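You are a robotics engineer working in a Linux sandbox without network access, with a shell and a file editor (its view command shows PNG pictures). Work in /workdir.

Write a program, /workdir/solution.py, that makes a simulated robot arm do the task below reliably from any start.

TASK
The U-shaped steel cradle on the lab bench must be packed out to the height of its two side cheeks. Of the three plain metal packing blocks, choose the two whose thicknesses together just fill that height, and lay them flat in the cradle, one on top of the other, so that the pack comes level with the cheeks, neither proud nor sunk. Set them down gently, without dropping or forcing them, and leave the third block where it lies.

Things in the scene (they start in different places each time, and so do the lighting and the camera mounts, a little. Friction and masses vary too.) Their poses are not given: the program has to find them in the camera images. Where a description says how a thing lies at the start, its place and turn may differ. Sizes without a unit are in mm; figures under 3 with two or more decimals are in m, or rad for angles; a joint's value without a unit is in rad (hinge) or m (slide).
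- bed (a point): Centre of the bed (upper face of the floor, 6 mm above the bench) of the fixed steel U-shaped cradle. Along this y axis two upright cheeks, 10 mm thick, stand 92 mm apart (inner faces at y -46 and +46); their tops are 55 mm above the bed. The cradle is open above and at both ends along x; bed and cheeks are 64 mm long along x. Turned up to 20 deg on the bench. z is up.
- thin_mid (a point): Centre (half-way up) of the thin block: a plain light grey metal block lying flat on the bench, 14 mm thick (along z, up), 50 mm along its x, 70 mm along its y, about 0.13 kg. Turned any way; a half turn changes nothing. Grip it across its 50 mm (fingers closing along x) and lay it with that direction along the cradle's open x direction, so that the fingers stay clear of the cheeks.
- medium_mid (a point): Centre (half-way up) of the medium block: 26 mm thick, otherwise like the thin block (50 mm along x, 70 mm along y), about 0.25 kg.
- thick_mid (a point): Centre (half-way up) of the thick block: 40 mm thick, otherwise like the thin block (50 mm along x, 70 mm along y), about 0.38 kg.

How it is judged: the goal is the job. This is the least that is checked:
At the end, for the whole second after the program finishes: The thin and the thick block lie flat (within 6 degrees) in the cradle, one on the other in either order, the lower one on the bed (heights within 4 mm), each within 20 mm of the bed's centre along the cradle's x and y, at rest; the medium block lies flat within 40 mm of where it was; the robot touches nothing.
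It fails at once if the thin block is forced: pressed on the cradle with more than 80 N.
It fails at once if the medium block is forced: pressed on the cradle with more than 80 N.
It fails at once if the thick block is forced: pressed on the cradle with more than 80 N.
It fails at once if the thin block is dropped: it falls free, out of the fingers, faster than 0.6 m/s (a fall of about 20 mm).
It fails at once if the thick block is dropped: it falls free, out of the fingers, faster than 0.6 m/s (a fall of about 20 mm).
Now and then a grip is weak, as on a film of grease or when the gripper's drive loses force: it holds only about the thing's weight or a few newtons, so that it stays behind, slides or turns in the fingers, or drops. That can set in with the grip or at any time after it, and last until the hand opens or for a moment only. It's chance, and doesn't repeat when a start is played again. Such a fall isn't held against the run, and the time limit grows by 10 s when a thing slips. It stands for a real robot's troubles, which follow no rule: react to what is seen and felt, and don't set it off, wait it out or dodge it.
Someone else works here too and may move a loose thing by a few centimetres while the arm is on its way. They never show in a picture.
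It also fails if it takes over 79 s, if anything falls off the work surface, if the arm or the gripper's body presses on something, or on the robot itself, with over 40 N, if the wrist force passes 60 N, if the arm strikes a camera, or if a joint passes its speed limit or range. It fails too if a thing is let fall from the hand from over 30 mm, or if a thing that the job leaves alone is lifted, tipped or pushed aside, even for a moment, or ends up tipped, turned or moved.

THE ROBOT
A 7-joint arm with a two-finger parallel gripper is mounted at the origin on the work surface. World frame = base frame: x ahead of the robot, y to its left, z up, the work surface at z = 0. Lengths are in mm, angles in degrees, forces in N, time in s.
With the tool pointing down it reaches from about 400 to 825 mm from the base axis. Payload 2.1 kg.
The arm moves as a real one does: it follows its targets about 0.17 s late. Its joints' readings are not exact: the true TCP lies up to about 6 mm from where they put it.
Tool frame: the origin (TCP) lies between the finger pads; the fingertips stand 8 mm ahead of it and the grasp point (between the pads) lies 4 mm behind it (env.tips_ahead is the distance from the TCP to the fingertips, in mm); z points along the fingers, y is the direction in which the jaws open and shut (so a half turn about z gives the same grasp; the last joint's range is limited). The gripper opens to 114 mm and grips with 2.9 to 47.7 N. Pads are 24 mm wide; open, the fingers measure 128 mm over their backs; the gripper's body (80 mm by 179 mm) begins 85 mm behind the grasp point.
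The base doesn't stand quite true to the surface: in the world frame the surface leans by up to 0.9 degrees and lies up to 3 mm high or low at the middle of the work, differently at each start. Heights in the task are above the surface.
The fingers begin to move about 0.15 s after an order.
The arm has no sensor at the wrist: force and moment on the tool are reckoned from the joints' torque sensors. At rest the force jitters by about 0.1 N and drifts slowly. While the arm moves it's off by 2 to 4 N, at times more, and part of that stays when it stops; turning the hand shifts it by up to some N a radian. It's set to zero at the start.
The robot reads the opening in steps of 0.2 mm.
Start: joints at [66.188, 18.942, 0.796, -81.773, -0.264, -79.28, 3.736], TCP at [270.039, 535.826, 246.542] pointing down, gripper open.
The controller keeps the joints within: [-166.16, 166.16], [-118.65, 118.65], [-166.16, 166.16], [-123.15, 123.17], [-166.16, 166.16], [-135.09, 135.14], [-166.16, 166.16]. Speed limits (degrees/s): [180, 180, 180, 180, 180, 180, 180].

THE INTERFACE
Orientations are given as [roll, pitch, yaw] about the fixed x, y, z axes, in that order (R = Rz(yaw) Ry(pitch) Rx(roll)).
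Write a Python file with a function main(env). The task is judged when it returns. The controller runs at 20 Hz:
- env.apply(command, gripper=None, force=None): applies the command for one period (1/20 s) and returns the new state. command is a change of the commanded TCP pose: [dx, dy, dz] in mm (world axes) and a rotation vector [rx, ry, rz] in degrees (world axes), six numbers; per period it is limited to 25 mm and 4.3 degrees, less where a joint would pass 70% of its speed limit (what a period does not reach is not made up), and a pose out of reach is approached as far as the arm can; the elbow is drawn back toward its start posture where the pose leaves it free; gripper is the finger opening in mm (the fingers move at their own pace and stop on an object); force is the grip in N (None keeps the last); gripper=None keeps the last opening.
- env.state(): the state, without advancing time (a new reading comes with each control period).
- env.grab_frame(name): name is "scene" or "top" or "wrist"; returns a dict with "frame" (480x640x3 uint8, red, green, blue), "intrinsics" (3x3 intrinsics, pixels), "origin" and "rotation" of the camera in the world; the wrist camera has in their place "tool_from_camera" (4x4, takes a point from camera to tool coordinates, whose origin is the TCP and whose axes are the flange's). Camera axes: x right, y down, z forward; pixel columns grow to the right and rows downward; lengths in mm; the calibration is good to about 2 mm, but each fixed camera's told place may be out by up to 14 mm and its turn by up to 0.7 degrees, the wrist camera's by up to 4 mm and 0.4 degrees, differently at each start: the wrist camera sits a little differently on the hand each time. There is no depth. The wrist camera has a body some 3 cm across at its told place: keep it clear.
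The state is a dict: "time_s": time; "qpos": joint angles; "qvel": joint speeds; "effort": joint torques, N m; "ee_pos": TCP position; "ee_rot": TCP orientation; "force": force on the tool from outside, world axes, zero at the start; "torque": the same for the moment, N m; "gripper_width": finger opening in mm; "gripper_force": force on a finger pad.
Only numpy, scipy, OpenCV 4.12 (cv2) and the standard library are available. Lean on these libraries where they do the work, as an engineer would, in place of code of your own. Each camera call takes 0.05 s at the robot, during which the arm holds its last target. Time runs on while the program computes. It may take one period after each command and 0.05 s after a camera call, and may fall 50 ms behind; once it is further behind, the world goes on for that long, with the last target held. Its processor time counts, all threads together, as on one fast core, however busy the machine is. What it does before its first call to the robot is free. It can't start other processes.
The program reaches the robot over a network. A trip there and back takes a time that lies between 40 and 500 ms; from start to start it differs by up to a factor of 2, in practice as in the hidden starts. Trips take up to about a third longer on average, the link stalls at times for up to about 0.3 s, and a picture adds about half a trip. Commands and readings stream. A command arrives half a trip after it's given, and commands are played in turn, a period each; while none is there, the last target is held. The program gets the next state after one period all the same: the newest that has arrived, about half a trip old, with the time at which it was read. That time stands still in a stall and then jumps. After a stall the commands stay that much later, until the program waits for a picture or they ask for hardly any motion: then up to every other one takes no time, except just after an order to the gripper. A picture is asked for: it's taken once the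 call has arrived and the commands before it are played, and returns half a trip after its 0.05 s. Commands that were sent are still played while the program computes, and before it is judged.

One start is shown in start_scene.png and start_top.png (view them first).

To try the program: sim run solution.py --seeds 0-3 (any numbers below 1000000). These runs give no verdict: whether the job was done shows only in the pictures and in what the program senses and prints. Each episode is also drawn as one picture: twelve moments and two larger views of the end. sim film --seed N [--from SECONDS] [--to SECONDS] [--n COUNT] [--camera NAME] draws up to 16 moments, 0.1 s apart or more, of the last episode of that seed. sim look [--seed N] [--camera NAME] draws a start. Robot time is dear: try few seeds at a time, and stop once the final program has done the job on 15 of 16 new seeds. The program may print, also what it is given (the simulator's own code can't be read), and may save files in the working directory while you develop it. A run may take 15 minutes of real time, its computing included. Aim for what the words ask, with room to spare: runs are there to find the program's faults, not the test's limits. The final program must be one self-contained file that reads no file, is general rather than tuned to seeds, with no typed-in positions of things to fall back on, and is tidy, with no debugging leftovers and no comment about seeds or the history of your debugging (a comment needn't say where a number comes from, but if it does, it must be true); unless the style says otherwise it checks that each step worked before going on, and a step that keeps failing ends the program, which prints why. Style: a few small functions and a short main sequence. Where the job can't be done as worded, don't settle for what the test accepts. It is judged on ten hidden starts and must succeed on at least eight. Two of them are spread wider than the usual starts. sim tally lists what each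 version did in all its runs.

View /workdir/start_scene.png

View /workdir/start_top.png

```bash
cd /workdir; ls -la; sim --help; sim run --help; sim look --help; sim film --help; nproc; python3 -c "import scipy, numpy, cv2; print(scipy.__version__, numpy.__version__)"
```

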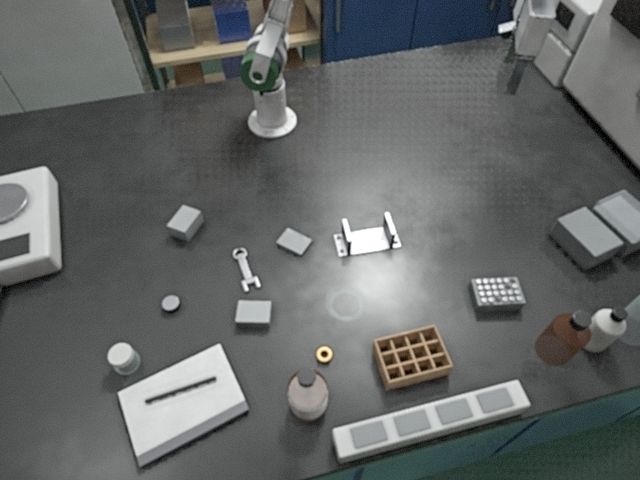

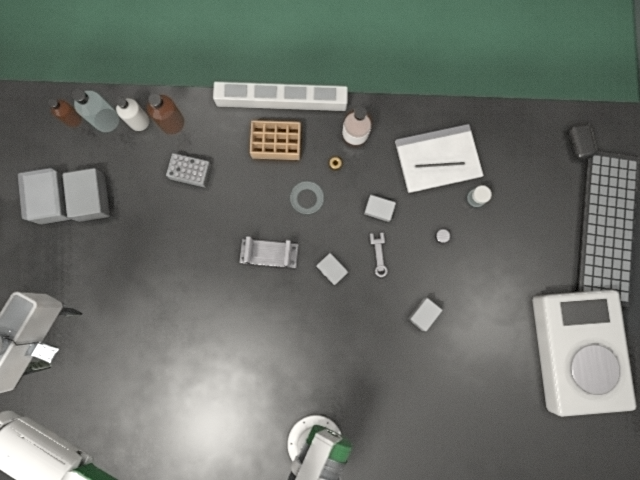

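```text
total 828
drwxr-xr-x  3 agent agent   4096 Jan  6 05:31 .
drwxr-xr-x 23 root  root    4096 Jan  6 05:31 ..
drwxr-xr-x  2 agent agent   4096 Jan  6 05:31 pics
-rw-r--r--  1 agent agent 444114 Jan  1  1970 start_scene.png
-rw-r--r--  1 agent agent 385449 Jan  1  1970 start_top.png
usage: sim [-h] {run,look,film,tally} ...

positional arguments:
  {run,look,film,tally}

options:
  -h, --help            show this help message and exit
usage: sim run [-h] [--seeds SEEDS] [--film] program

positional arguments:
  program

options:
  -h, --help     show this help message and exit
  --seeds SEEDS
  --film
usage: sim look [-h] [--seed SEED] [--camera CAMERA]

options:
  -h, --help       show this help message and exit
  --seed SEED
  --camera CAMERA
usage: sim film [-h] [--seed SEED] [--from START] [--to STOP] [--n N]
                [--camera CAMERA]

options:
  -h, --help       show this help message and exit
  --seed SEED
  --from START
  --to STOP
  --n N
  --camera CAMERA
4
1.16.1 2.3.5
```

```bash
cd /workdir; for s in 0 1 2 3 4 5; do sim look --seed $s --camera top; done; sim look --seed 0 --camera wrist; sim look --seed 1; ls pics; sim tally
```

```text
picture: /workdir/pics/look_1.png
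picture: /workdir/pics/look_2.png
picture: /workdir/pics/look_3.png
picture: /workdir/pics/look_4.png
picture: /workdir/pics/look_5.png
picture: /workdir/pics/look_6.png
picture: /workdir/pics/look_7.png
picture: /workdir/pics/look_8.png
look_1.png
look_2.png
look_3.png
look_4.png
look_5.png
look_6.png
look_7.png
look_8.png
no runs yet
```

```bash
cd /workdir; python3 -c "
import cv2,numpy as np
I=[cv2.imread(f'pics/look_{i}.png') for i in range(1,9)]
print([i.shape for i in I])
I=[cv2.resize(i,(640,480)) for i in I]
cv2.imwrite('m.png',np.vstack([np.hstack(I[0:3]),np.hstack(I[3:6]),np.hstack(I[6:8]+[I[0]*0])]))"
```

View /workdir/m.png

```text
[(480, 640, 3), (480, 640, 3), (480, 640, 3), (480, 640, 3), (480, 640, 3), (480, 640, 3), (480, 640, 3), (480, 640, 3)]
```

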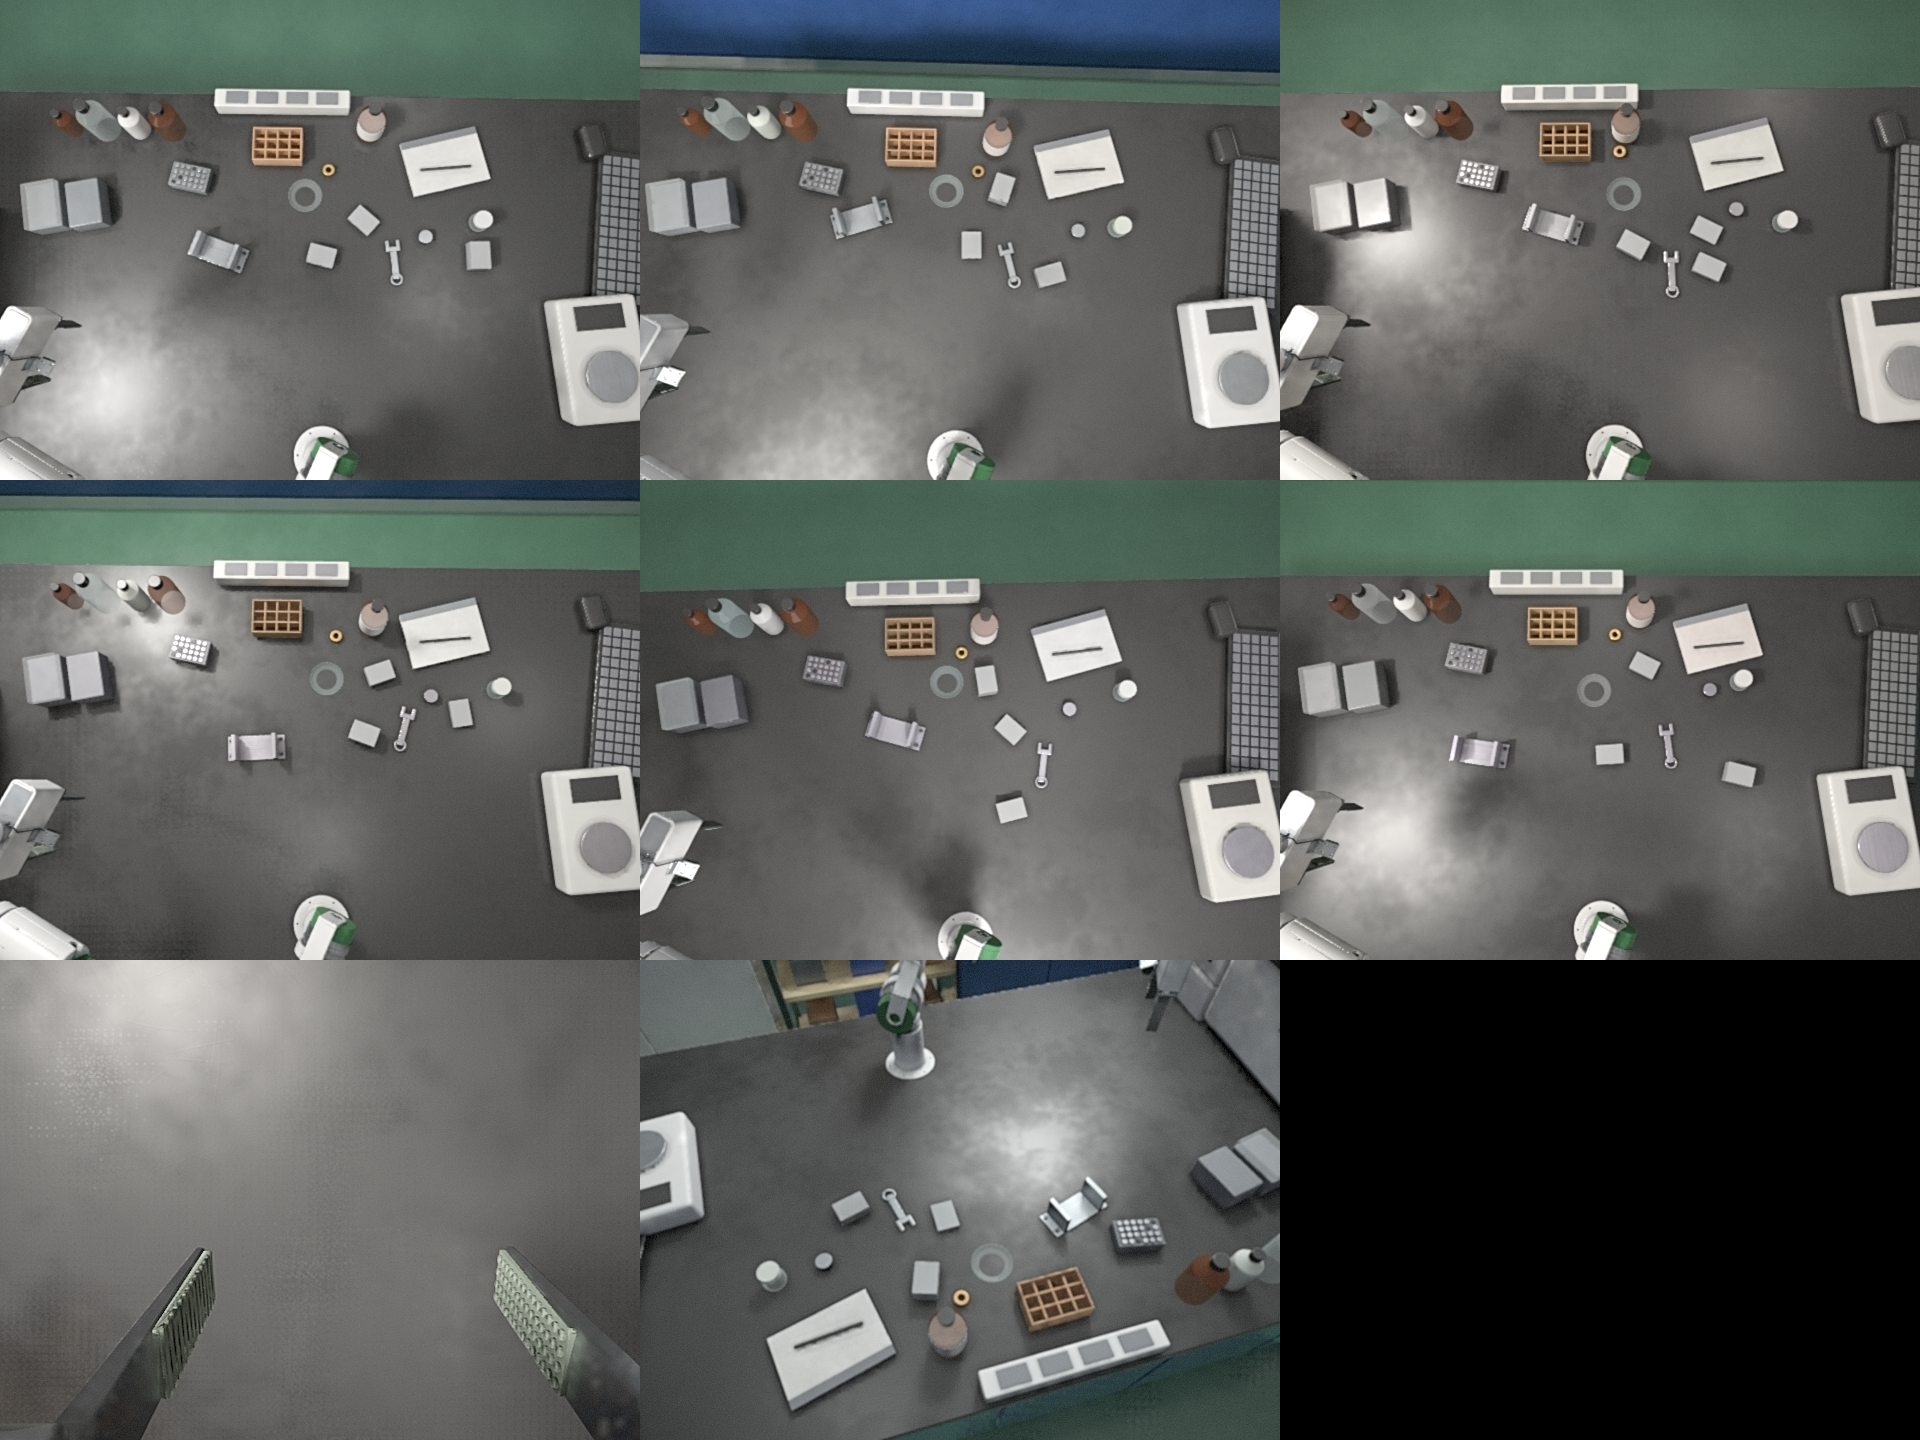

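```bash
cd /workdir; mkdir -p data; cat > grab.py <<'E'
import pickle, time, os, numpy as np
def main(env):
    np.set_printoptions(precision=3,suppress=True)
    s=env.state(); print(s, env.tips_ahead)
    d={}
    for n in ('top','scene','wrist'):
        d[n]=env.grab_frame(n); print(n,env.state()['time_s'],{k:v for k,v in d[n].items() if k!='frame'})
    d['state']=s
    pickle.dump(d,open('/workdir/data/s_%d.pkl'%int(abs(d['top']['origin'][0]*1000)),'wb'))
E
sim run grab.py --seeds 0; ls data
```

```text
seed 0: ran (2.36 s)
  peaks (forces smoothed over 0.04 s; joint_speed as a share of its limit): {'wrist_N': 0.06, 'joint_speed': 0.0}
  printed:
    {'time_s': 0.0, 'qpos': array([ 66.216,  18.942,   0.99 , -81.778,  -0.005, -79.087,   3.784]), 'qvel': array([-0.056, -0.109, -0.189,  0.039,  0.083,  0.305,  0.028]), 'effort': array([ -0.081, -24.201,  -0.954,  12.5  ,  -0.403,  -0.015,   0.012]), 'ee_pos': array([267.237, 538.529, 246.24 ]), 'ee_rot': array([-179.672,   -0.174,   63.368]), 'force': array([0., 0., 0.]), 'torque': array([-0.002, -0.001, -0.003]), 'gripper_force': 0.0, 'gripper_width': 113.62799999999999} 8.0
    top 0.2583 {'intrinsics': array([[453.977,   0.   , 320.855],
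           [  0.   , 453.977, 248.307],
           [  0.   ,   0.   ,   1.   ]]), 'origin': array([ 358.223,   -1.869, 1198.779]), 'rotation': array([-172.175,    0.509,  -89.696])}
    scene 0.6083 {'intrinsics': array([[471.402,   0.   , 318.189],
           [  0.   , 471.402, 242.854],
           [  0.   ,   0.   ,   1.   ]]), 'origin': array([1093.535, -169.501,  937.925]), 'rotation': array([-145.058,   -0.994,   74.873])}
    wrist 0.9583 {'intrinsics': array([[479.97 ,   0.   , 333.942],
           [  0.   , 479.97 , 232.806],
           [  0.   ,   0.   ,   1.   ]]), 'tool_from_camera': array([[  -0.001,   -0.96 ,   -0.281,   82.872],
           [   1.   ,   -0.001,   -0.   ,   -7.23 ],
           [  -0.   ,   -0.281,    0.96 , -170.542],
           [   0.   ,    0.   ,    0.   ,    1.   ]])}
1 run
s_358222.pkl
```

```bash
cd /workdir; cat > explore.py <<'E'
import pickle, numpy as np
from scipy.spatial.transform import Rotation as Rot
def main(env):
    np.set_printoptions(precision=2,suppress=True,linewidth=200)
    s=env.state(); cmd=[np.array(s['ee_pos']),Rot.from_euler('xyz',s['ee_rot'],degrees=True)]
    log=[];shots=[]
    def ap(c,**k):
        s=env.apply(c,**k); cmd[0]=cmd[0]+c[:3]; log.append((cmd[0].copy(),s)); return s
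    def move(p,yaw,v=300,wait=12):
        R=Rot.from_euler('xyz',[180,0,yaw],degrees=True)
        d=np.r_[np.array(p)-cmd[0],(R*cmd[1].inv()).as_rotvec(degrees=True)]
        n=int(20*max(1.57*np.linalg.norm(d[:3])/v,1.57*np.linalg.norm(d[3:])/75,.4))+1
        for f in np.diff(.5-.5*np.cos(np.linspace(0,np.pi,n+1))): ap(d*f)
        cmd[1]=R
        for _ in range(wait): s=ap(np.zeros(6))
        s=env.state();print('%.2f'%s['time_s'],np.array(p),s['ee_pos']-p,s['ee_rot'],s['force'],s['qpos'])
    def shot():
        f=env.grab_frame('wrist'); f['state']=env.state(); shots.append(f)
    t=env.grab_frame('top')
    def bp(u,v,z):
        r=Rot.from_euler('xyz',t['rotation'],degrees=True).apply(np.linalg.solve(t['intrinsics'],[u,v,1]))
        return t['origin']+r*(z-t['origin'][2])/r[2]
    c=bp(219,252,6); B=[bp(*b,27) for b in((321,255),(363,220),(479,255))]
    print(c,B)
    move([c[0],c[1],150],70);shot()
    move([c[0],c[1],90],70);shot()
    for b in B:
        move([b[0],b[1],120],0);shot()
    move([b[0],b[1],70],0);shot()
    move([480,-180,260],0);shot()
    move([430,-80,30],0)
    ap(np.zeros(6),gripper=72)
    for i in range(200):
        s=ap(np.array([0,0,-.4,0,0,0]))
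        if i==10: f0=s['force'][2]
        if i>10 and s['force'][2]-f0>6: break
    for i in range(14): ap(np.zeros(6))
    for c_,s in log[-40:]: print('%.2f'%s['time_s'],c_[2].round(2),s['ee_pos'],s['force'],s['gripper_width'])
    shot()
    move([430,-80,60],0)
    pickle.dump((shots,log),open('/workdir/data/explore.pkl','wb'))
E
sim run explore.py --seeds 0; python3 -c "
import pickle,cv2,numpy as np
S,l=pickle.load(open('data/explore.pkl','rb'))
I=[s['frame'][:,:,::-1] for s in S];I.append(I[0]*0)
cv2.imwrite('m.png',np.vstack([np.hstack(I[i:i+3]) for i in (0,3,6)]))"
```

View /workdir/m.png

```text
seed 0: ran (24.01 s)
  peaks (forces smoothed over 0.04 s; joint_speed as a share of its limit): {'wrist_N': 26.38, 'joint_speed': 0.22}
  printed:
    [511.09 279.95   6.  ] [array([501.64,   8.94,  27.  ]), array([ 594.68, -100.86,   27.  ]), array([ 503.37, -400.64,   27.  ])]
    2.80 [511.09 279.95 150.  ] [ 2.36 -2.05  0.46] [179.68   0.14  70.  ] [-1.33  0.02 -0.65] [ 36.78  21.53  -5.91 -91.48   1.98 -67.01 -39.5 ]
    4.22 [511.09 279.95  90.  ] [ 3.02 -2.46  1.13] [179.65   0.1   69.89] [-1.09  1.47  0.38] [ 35.42  24.44  -4.23 -95.53   1.63 -59.96 -39.13]
    6.69 [501.64   8.94 120.  ] [ 2.79 -2.51  0.22] [179.67   0.16  -0.17] [ 6.44 -5.07 -0.48] [  20.3    17.14  -18.03 -103.17    5.64  -60.78    0.41]
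    8.46 [ 594.68 -100.86  120.  ] [ 2.55 -2.04  0.12] [179.69   0.17  -0.01] [ 5.43 -6.35  0.33] [  2.01  26.77 -11.14 -88.86   5.14 -65.01 -10.14]
    11.07 [ 503.37 -400.64  120.  ] [ 3.27 -1.7   0.13] [179.7    0.17   0.03] [ 5.73 -5.21 -0.96] [-30.3   30.28  -6.86 -82.87   3.38 -67.03 -37.58]
    12.53 [ 503.37 -400.64   70.  ] [ 2.85 -2.82  0.7 ] [179.66   0.15  -0.12] [ 6.34 -5.18  0.53] [-32.26  32.35  -4.1  -86.15   2.08 -61.5  -36.59]
    15.05 [ 480 -180  260] [ 2.67 -2.16 -0.4 ] [179.69   0.26  -0.06] [ 6.39 -6.91 -0.71] [-15.99   8.92  -0.39 -92.77  -0.31 -78.48 -16.25]
    17.37 [430 -80  30] [ 3.22 -2.88  1.29] [179.66   0.11  -0.12] [ 6.67 -7.03 -0.32] [  -4.64   13.97   -1.26 -119.7    -0.06  -46.42   -5.7 ]
    19.12 16.4 [433.07 -82.73  20.19] [ 7.48 -6.38  0.31] 72.01199999999999
    19.16 16.0 [433.01 -82.71  19.85] [ 7.23 -6.45  0.09] 72.01199999999999
    19.22 15.6 [432.98 -82.71  19.38] [ 7.26 -5.74  0.14] 72.01199999999999
    19.27 15.2 [432.94 -82.71  18.97] [ 7.09 -5.96 -0.1 ] 72.01199999999999
    19.32 14.8 [432.91 -82.71  18.57] [ 6.69 -6.05 -0.32] 72.01199999999999
    19.37 14.4 [432.88 -82.71  18.16] [ 6.1  -6.54 -0.7 ] 72.01199999999999
    19.42 14.0 [432.87 -82.71  17.76] [ 6.54 -6.31 -0.32] 72.01199999999999
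    19.47 13.6 [432.86 -82.7   17.36] [ 6.61 -6.12 -0.21] 72.01199999999999
    19.52 13.2 [432.84 -82.71  16.96] [ 7.01 -5.9   0.09] 72.01199999999999
    19.57 12.8 [432.85 -82.69  16.56] [ 7.39 -5.77  0.29] 72.01199999999999
    19.62 12.4 [432.83 -82.71  16.16] [ 7.53 -5.35  0.43] 72.01199999999999
    19.67 12.0 [432.83 -82.7   15.76] [ 6.93 -5.06  0.62] 72.01199999999999
    19.72 11.6 [432.82 -82.7   15.37] [ 6.94 -5.55  0.95] 72.01199999999999
    19.77 11.2 [432.82 -82.7   14.96] [ 7.11 -5.44  0.76] 72.01199999999999
    19.82 10.8 [432.82 -82.71  14.56] [ 6.78 -5.93  0.85] 72.01199999999999
    19.87 10.4 [432.82 -82.71  14.16] [ 6.74 -5.91  0.47] 72.01199999999999
    19.92 10.0 [432.82 -82.7   13.76] [ 7.03 -5.82  0.73] 72.01199999999999
    19.97 9.6 [432.83 -82.7   13.36] [ 6.75 -5.69  0.94] 72.01199999999999
    20.02 9.2 [432.81 -82.7   12.95] [ 6.67 -5.36  0.61] 72.01199999999999
    20.06 8.8 [432.82 -82.7   12.63] [ 6.99 -5.26  0.89] 72.01199999999999
    20.12 8.4 [432.81 -82.7   12.15] [ 6.51 -4.96  0.87] 72.01199999999999
    20.16 8.0 [432.82 -82.7   11.82] [ 7.01 -5.14  0.69] 72.01199999999999
    20.22 7.6 [432.81 -82.7   11.35] [ 6.55 -5.5   0.72] 72.01199999999999
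    20.27 7.2 [432.81 -82.71  11.05] [ 6.74 -5.49  2.74] 72.01199999999999
    20.32 6.8 [432.8  -82.71  11.  ] [ 6.92 -5.68  5.35] 72.01199999999999
    20.37 6.4 [432.78 -82.7   10.96] [ 6.73 -5.94  7.99] 72.01199999999999
    20.42 6.4 [432.78 -82.7   10.9 ] [ 6.76 -5.81 10.73] 72.01199999999999
    20.47 6.4 [432.93 -82.69  10.87] [ 6.85 -5.75 12.95] 72.01199999999999
    20.52 6.4 [432.99 -82.7   10.83] [ 6.43 -5.54 15.47] 72.01199999999999
    20.57 6.4 [433.08 -82.7   10.79] [ 6.36 -5.45 17.83] 72.01199999999999
    20.62 6.4 [433.08 -82.7   10.76] [ 5.83 -5.18 19.85] 72.01199999999999
    20.67 6.4 [433.1  -82.7   10.74] [ 5.33 -4.98 21.98] 72.01199999999999
    20.72 6.4 [433.11 -82.71  10.71] [ 4.77 -4.88 23.96] 72.01199999999999
    20.77 6.4 [433.12 -82.7   10.7 ] [ 4.32 -4.75 25.14] 72.01199999999999
    20.82 6.4 [433.12 -82.71  10.7 ] [ 4.18 -4.75 25.66] 72.01199999999999
    20.87 6.4 [433.13 -82.71  10.69] [ 3.89 -4.66 25.81] 72.01199999999999
    20.92 6.4 [433.12 -82.7   10.68] [ 3.67 -4.56 26.02] 72.01199999999999
    20.97 6.4 [433.12 -82.7   10.68] [ 3.85 -4.74 25.96] 72.01199999999999
    21.02 6.4 [433.13 -82.72  10.68] [ 3.68 -4.63 26.23] 72.01199999999999
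    21.06 6.4 [433.12 -82.71  10.68] [ 3.81 -4.82 26.18] 72.01199999999999
    22.49 [430 -80  60] [ 2.19 -2.6  -0.84] [179.68   0.25  -0.09] [ 6.6  -5.34 -1.34] [  -0.85   12.08   -5.43 -117.68    1.03  -50.51   -6.74]
seed 0 drawn, picture: /workdir/pics/film_2_0.png
1 run
```

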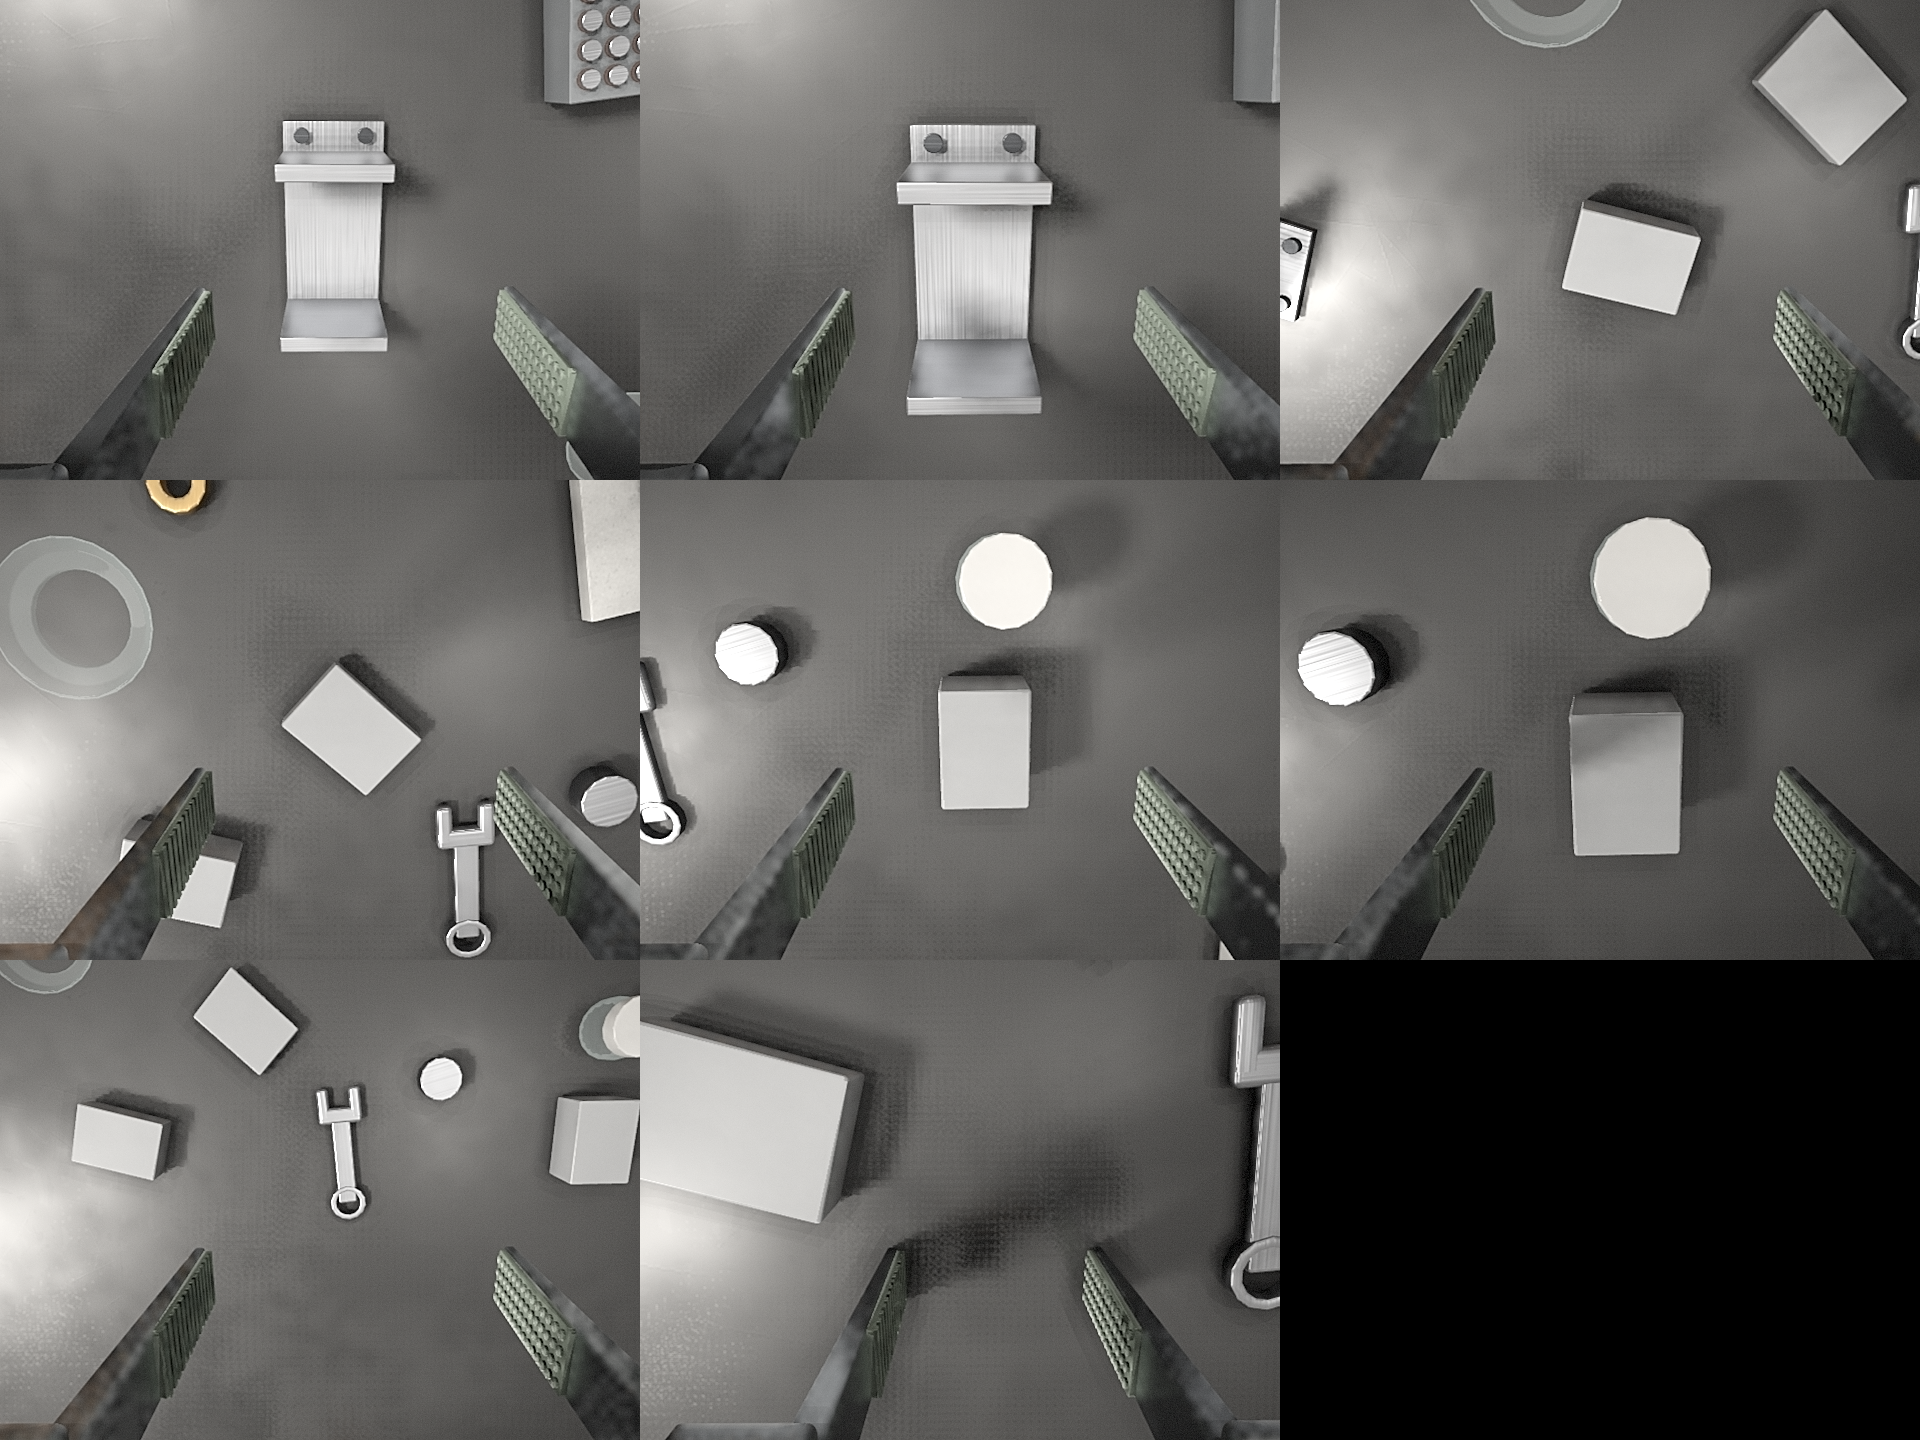

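```bash
cd /workdir; mkdir -p tops; time (for s in $(seq 100 139); do p=$(sim look --seed $s --camera top | awk '{print $2}'); cp $p tops/$s.png; done); sim tally
cat > vis.py <<'E'
import cv2
import numpy as np
from scipy.ndimage import map_coordinates
from scipy.optimize import least_squares
from scipy.spatial.transform import Rotation

def rot(yaw=0.0, pitch=0.0, roll=0.0):
    return Rotation.from_euler("xyz", [roll, pitch, yaw], degrees=True).as_matrix()

def pose(position, rotation):
    T = np.eye(4)
    T[:3, :3], T[:3, 3] = rotation, position
    return T

def transform(T, points):
    return points @ T[:3, :3].T + T[:3, 3]

def rectangle(dx, dy, y=0.0, z=0.0):
    corners = np.array([[1, 1, 0], [-1, 1, 0], [-1, -1, 0], [1, -1, 0]]) * [dx / 2, dy / 2, 0] + [0, y, z]
    return np.stack([corners, np.roll(corners, -1, axis=0)], axis=1)

TOP_FACE = rectangle(50, 70)
BASE_PLATE = rectangle(64, 152)
CRADLE = np.concatenate([rectangle(64, 10, 51, 55), rectangle(64, 10, -51, 55), rectangle(64, 70)[1::2]])

class View:
    def __init__(self, shot, camera):
        self.grey = cv2.cvtColor(shot["frame"], cv2.COLOR_RGB2GRAY).astype(np.float32)
        self.matrix = shot["intrinsics"] @ np.linalg.inv(camera)[:3]

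    def project(self, points):
        p = points @ self.matrix[:, :3].T + self.matrix[:, 3]
        return p[..., :2] / p[..., 2:]

    def gradient(self, blur):
        smooth = cv2.GaussianBlur(self.grey, (0, 0), blur)
        g = cv2.Sobel(smooth, -1, 1, 0) + 1j * cv2.Sobel(smooth, -1, 0, 1)
        return g * blur / 8

def search(view, edges, centres, rotations, blur):
    """Score every placement of the model by the gradient across its edges"""
    g = view.gradient(blur)
    g = np.pad(g / (abs(g) + 6), 1).astype(np.complex64)
    along = np.linspace(0.1, 0.9, 6, dtype=np.float32)
    scores = []
    for R in rotations:
        ends = view.project(centres[:, None, None] + edges @ R.T).astype(np.float32).view(np.complex64)[..., 0]
        span = ends[..., 1] - ends[..., 0]
        px = ends[..., :1] + span[..., None] * along + np.complex64(1.5 + 1.5j)
        samples = g[px.imag.astype(int).clip(0, len(g) - 1), px.real.astype(int).clip(0, g.shape[1] - 1)]
        samples *= (span.conj() / abs(span))[..., None]
        strength = abs(samples.imag.mean(-1)) - abs(samples.real).mean(-1)
        scores.append(np.exp(np.log(strength.clip(0.03)).mean(-1)))
    return np.max(scores, axis=0), np.argmax(scores, axis=0)

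def refine(view, edges, T, free, reaches=(7, 4, 2.5)):
    smooth = cv2.GaussianBlur(view.grey, (0, 0), 0.8)
    along = np.linspace(0.08, 0.92, 16)[:, None]
    points = edges[:, :1] + along * (edges[:, 1:] - edges[:, :1])
    def moved(q):
        d = np.zeros(6); d[free] = q
        return T @ pose(d[:3], Rotation.from_rotvec(d[3:], degrees=True).as_matrix())
    for reach in reaches:
        px = view.project(transform(T, points))
        normal = (px[:, -1:] - px[:, :1])[..., ::-1] * [1, -1]
        normal /= np.linalg.norm(normal, axis=-1, keepdims=True)
        steps = np.arange(-reach, reach + 0.01, 0.25)
        probes = px[:, :, None] + steps[:, None] * normal[:, :, None]
        profile = map_coordinates(smooth, [probes[..., 1], probes[..., 0]], order=1, mode="nearest")
        slope = abs(profile[..., 4:] - profile[..., :-4])
        offset = steps[2:-2][(slope * np.exp(-0.5 * (steps[2:-2] / reach) ** 2)).argmax(-1)]
        seen = slope.max(-1) > 2.5
        def error(q):
            return ((view.project(transform(moved(q), points)) - px) * normal).sum(-1) - offset
        fit = least_squares(lambda q: (error(q) * seen).ravel(), np.zeros(len(free)), loss="cauchy", f_scale=0.7, max_nfev=15)
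        support = (seen & (abs(error(fit.x)) < 1.0)).mean(-1)
        T = moved(fit.x)
    return T, support

def grid(centre, radius, step):
    axis = np.arange(-radius, radius + step / 2, step)
    x, y = np.meshgrid(axis, axis)
    return np.stack([x.ravel(), y.ravel(), 0 * x.ravel()], axis=1) + centre
E
cat > t1.py <<'E'
from vis import *
import pickle,time
np.set_printoptions(precision=2,suppress=True,linewidth=200)
S,l=pickle.load(open('data/explore.pkl','rb'))
def wv(s):
    st=s['state'];return View(s,pose(st['ee_pos'],rot(*st['ee_rot'][::-1]))@s['tool_from_camera'])
for i,s in enumerate(S[:6]):
    v=wv(s);p=s['state']['ee_pos'];t=time.process_time()
    E,z,Y=(CRADLE,6,np.arange(-40,41,4)) if i<2 else (TOP_FACE,27,np.arange(0,180,5))
    C=grid([p[0],p[1],z],45,2.5);R=[rot(y) for y in Y]
    sc,k=search(v,E,C,R,2.5);j=sc.argmax();t1=time.process_time()-t
    for free in([0,1,2,5],list(range(6))):
        T,sup=refine(v,E,pose(C[j],R[k[j]]),free)
        print(i,sc[j].round(2),T[:3,3],Rotation.from_matrix(T[:3,:3]).as_euler('xyz',degrees=True),sup,t1,time.process_time()-t)
    if i<2:
        for y in (70,72,74,76,78,80): print(y,v.project(transform(T,np.array([0,y,0.]))))
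E
python3 t1.py
```

```text
version 1, grab.py: 1 runs, on seeds 0; peak wrist force 0 N, highest fall 0 mm, largest shift of a thing to be left alone 0 mm
version 2, explore.py: 1 runs, on seeds 0; peak wrist force 26 N, highest fall 0 mm, largest shift of a thing to be left alone 0 mm
The program as it stands hasn't run.
0 0.46 [504.16 270.91   9.38] [  0.    0.  -20.4] [1.   1.   0.19 1.   0.31 0.69 1.   1.   1.   1.  ] 0.07229117600000001 0.08145371299999993
0 0.46 [503.9  271.16   9.48] [  0.09   0.56 -20.33] [1.   1.   0.25 1.   0.31 1.   1.   1.   1.   1.  ] 0.07229117600000001 0.09102216000000007
70 [333.07 129.4 ]
72 [333.08 126.18]
74 [333.09 122.95]
76 [333.1  119.71]
78 [333.11 116.45]
80 [333.13 113.18]
1 0.34 [504.04 271.5    9.88] [  0.     0.   -20.29] [1.   1.   0.12 1.   0.5  1.   1.   1.   0.94 0.75] 0.06578759999999995 0.07412770699999993
1 0.34 [503.6  271.39   9.63] [ -0.16   0.58 -20.24] [1.   1.   0.12 1.   0.5  1.   1.   1.   1.   1.  ] 0.06578759999999995 0.08284700299999992
70 [332.47 136.22]
72 [332.47 132.26]
74 [332.48 128.29]
76 [332.48 124.29]
78 [332.48 120.28]
80 [332.48 116.25]
2 0.88 [492.14   4.44  29.8 ] [  0.     0.   165.23] [1. 1. 1. 1.] 0.04577071499999996 0.05262520000000004
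2 0.88 [492.38   4.41  30.59] [ -0.68   0.86 165.19] [1. 1. 1. 1.] 0.04577071499999996 0.059849355999999965
3 0.74 [ 588.27 -106.81   14.74] [  0.     0.   137.94] [1. 1. 1. 1.] 0.045070935000000034 0.054370872000000015
3 0.74 [ 588.28 -106.79   14.77] [  0.05   0.24 137.96] [1. 1. 1. 1.] 0.045070935000000034 0.06392973899999999
4 0.75 [ 494.46 -402.21   39.96] [ 0.   0.  90.6] [1. 1. 1. 1.] 0.04651478900000017 0.054947275000000184
4 0.75 [ 494.69 -402.24   40.68] [-0.56 -1.04 90.46] [1. 1. 1. 1.] 0.04651478900000017 0.06500456300000002
5 0.34 [ 495.15 -401.49   39.86] [ 0.    0.   90.65] [1.   1.   1.   0.88] 0.04589550500000006 0.05478251099999998
5 0.34 [ 495.03 -401.57   39.53] [ 0.37 -1.26 90.46] [1. 1. 1. 1.] 0.04589550500000006 0.06549867999999992

real	1m3.394s
user	0m1.016s
sys	0m0.287s
```

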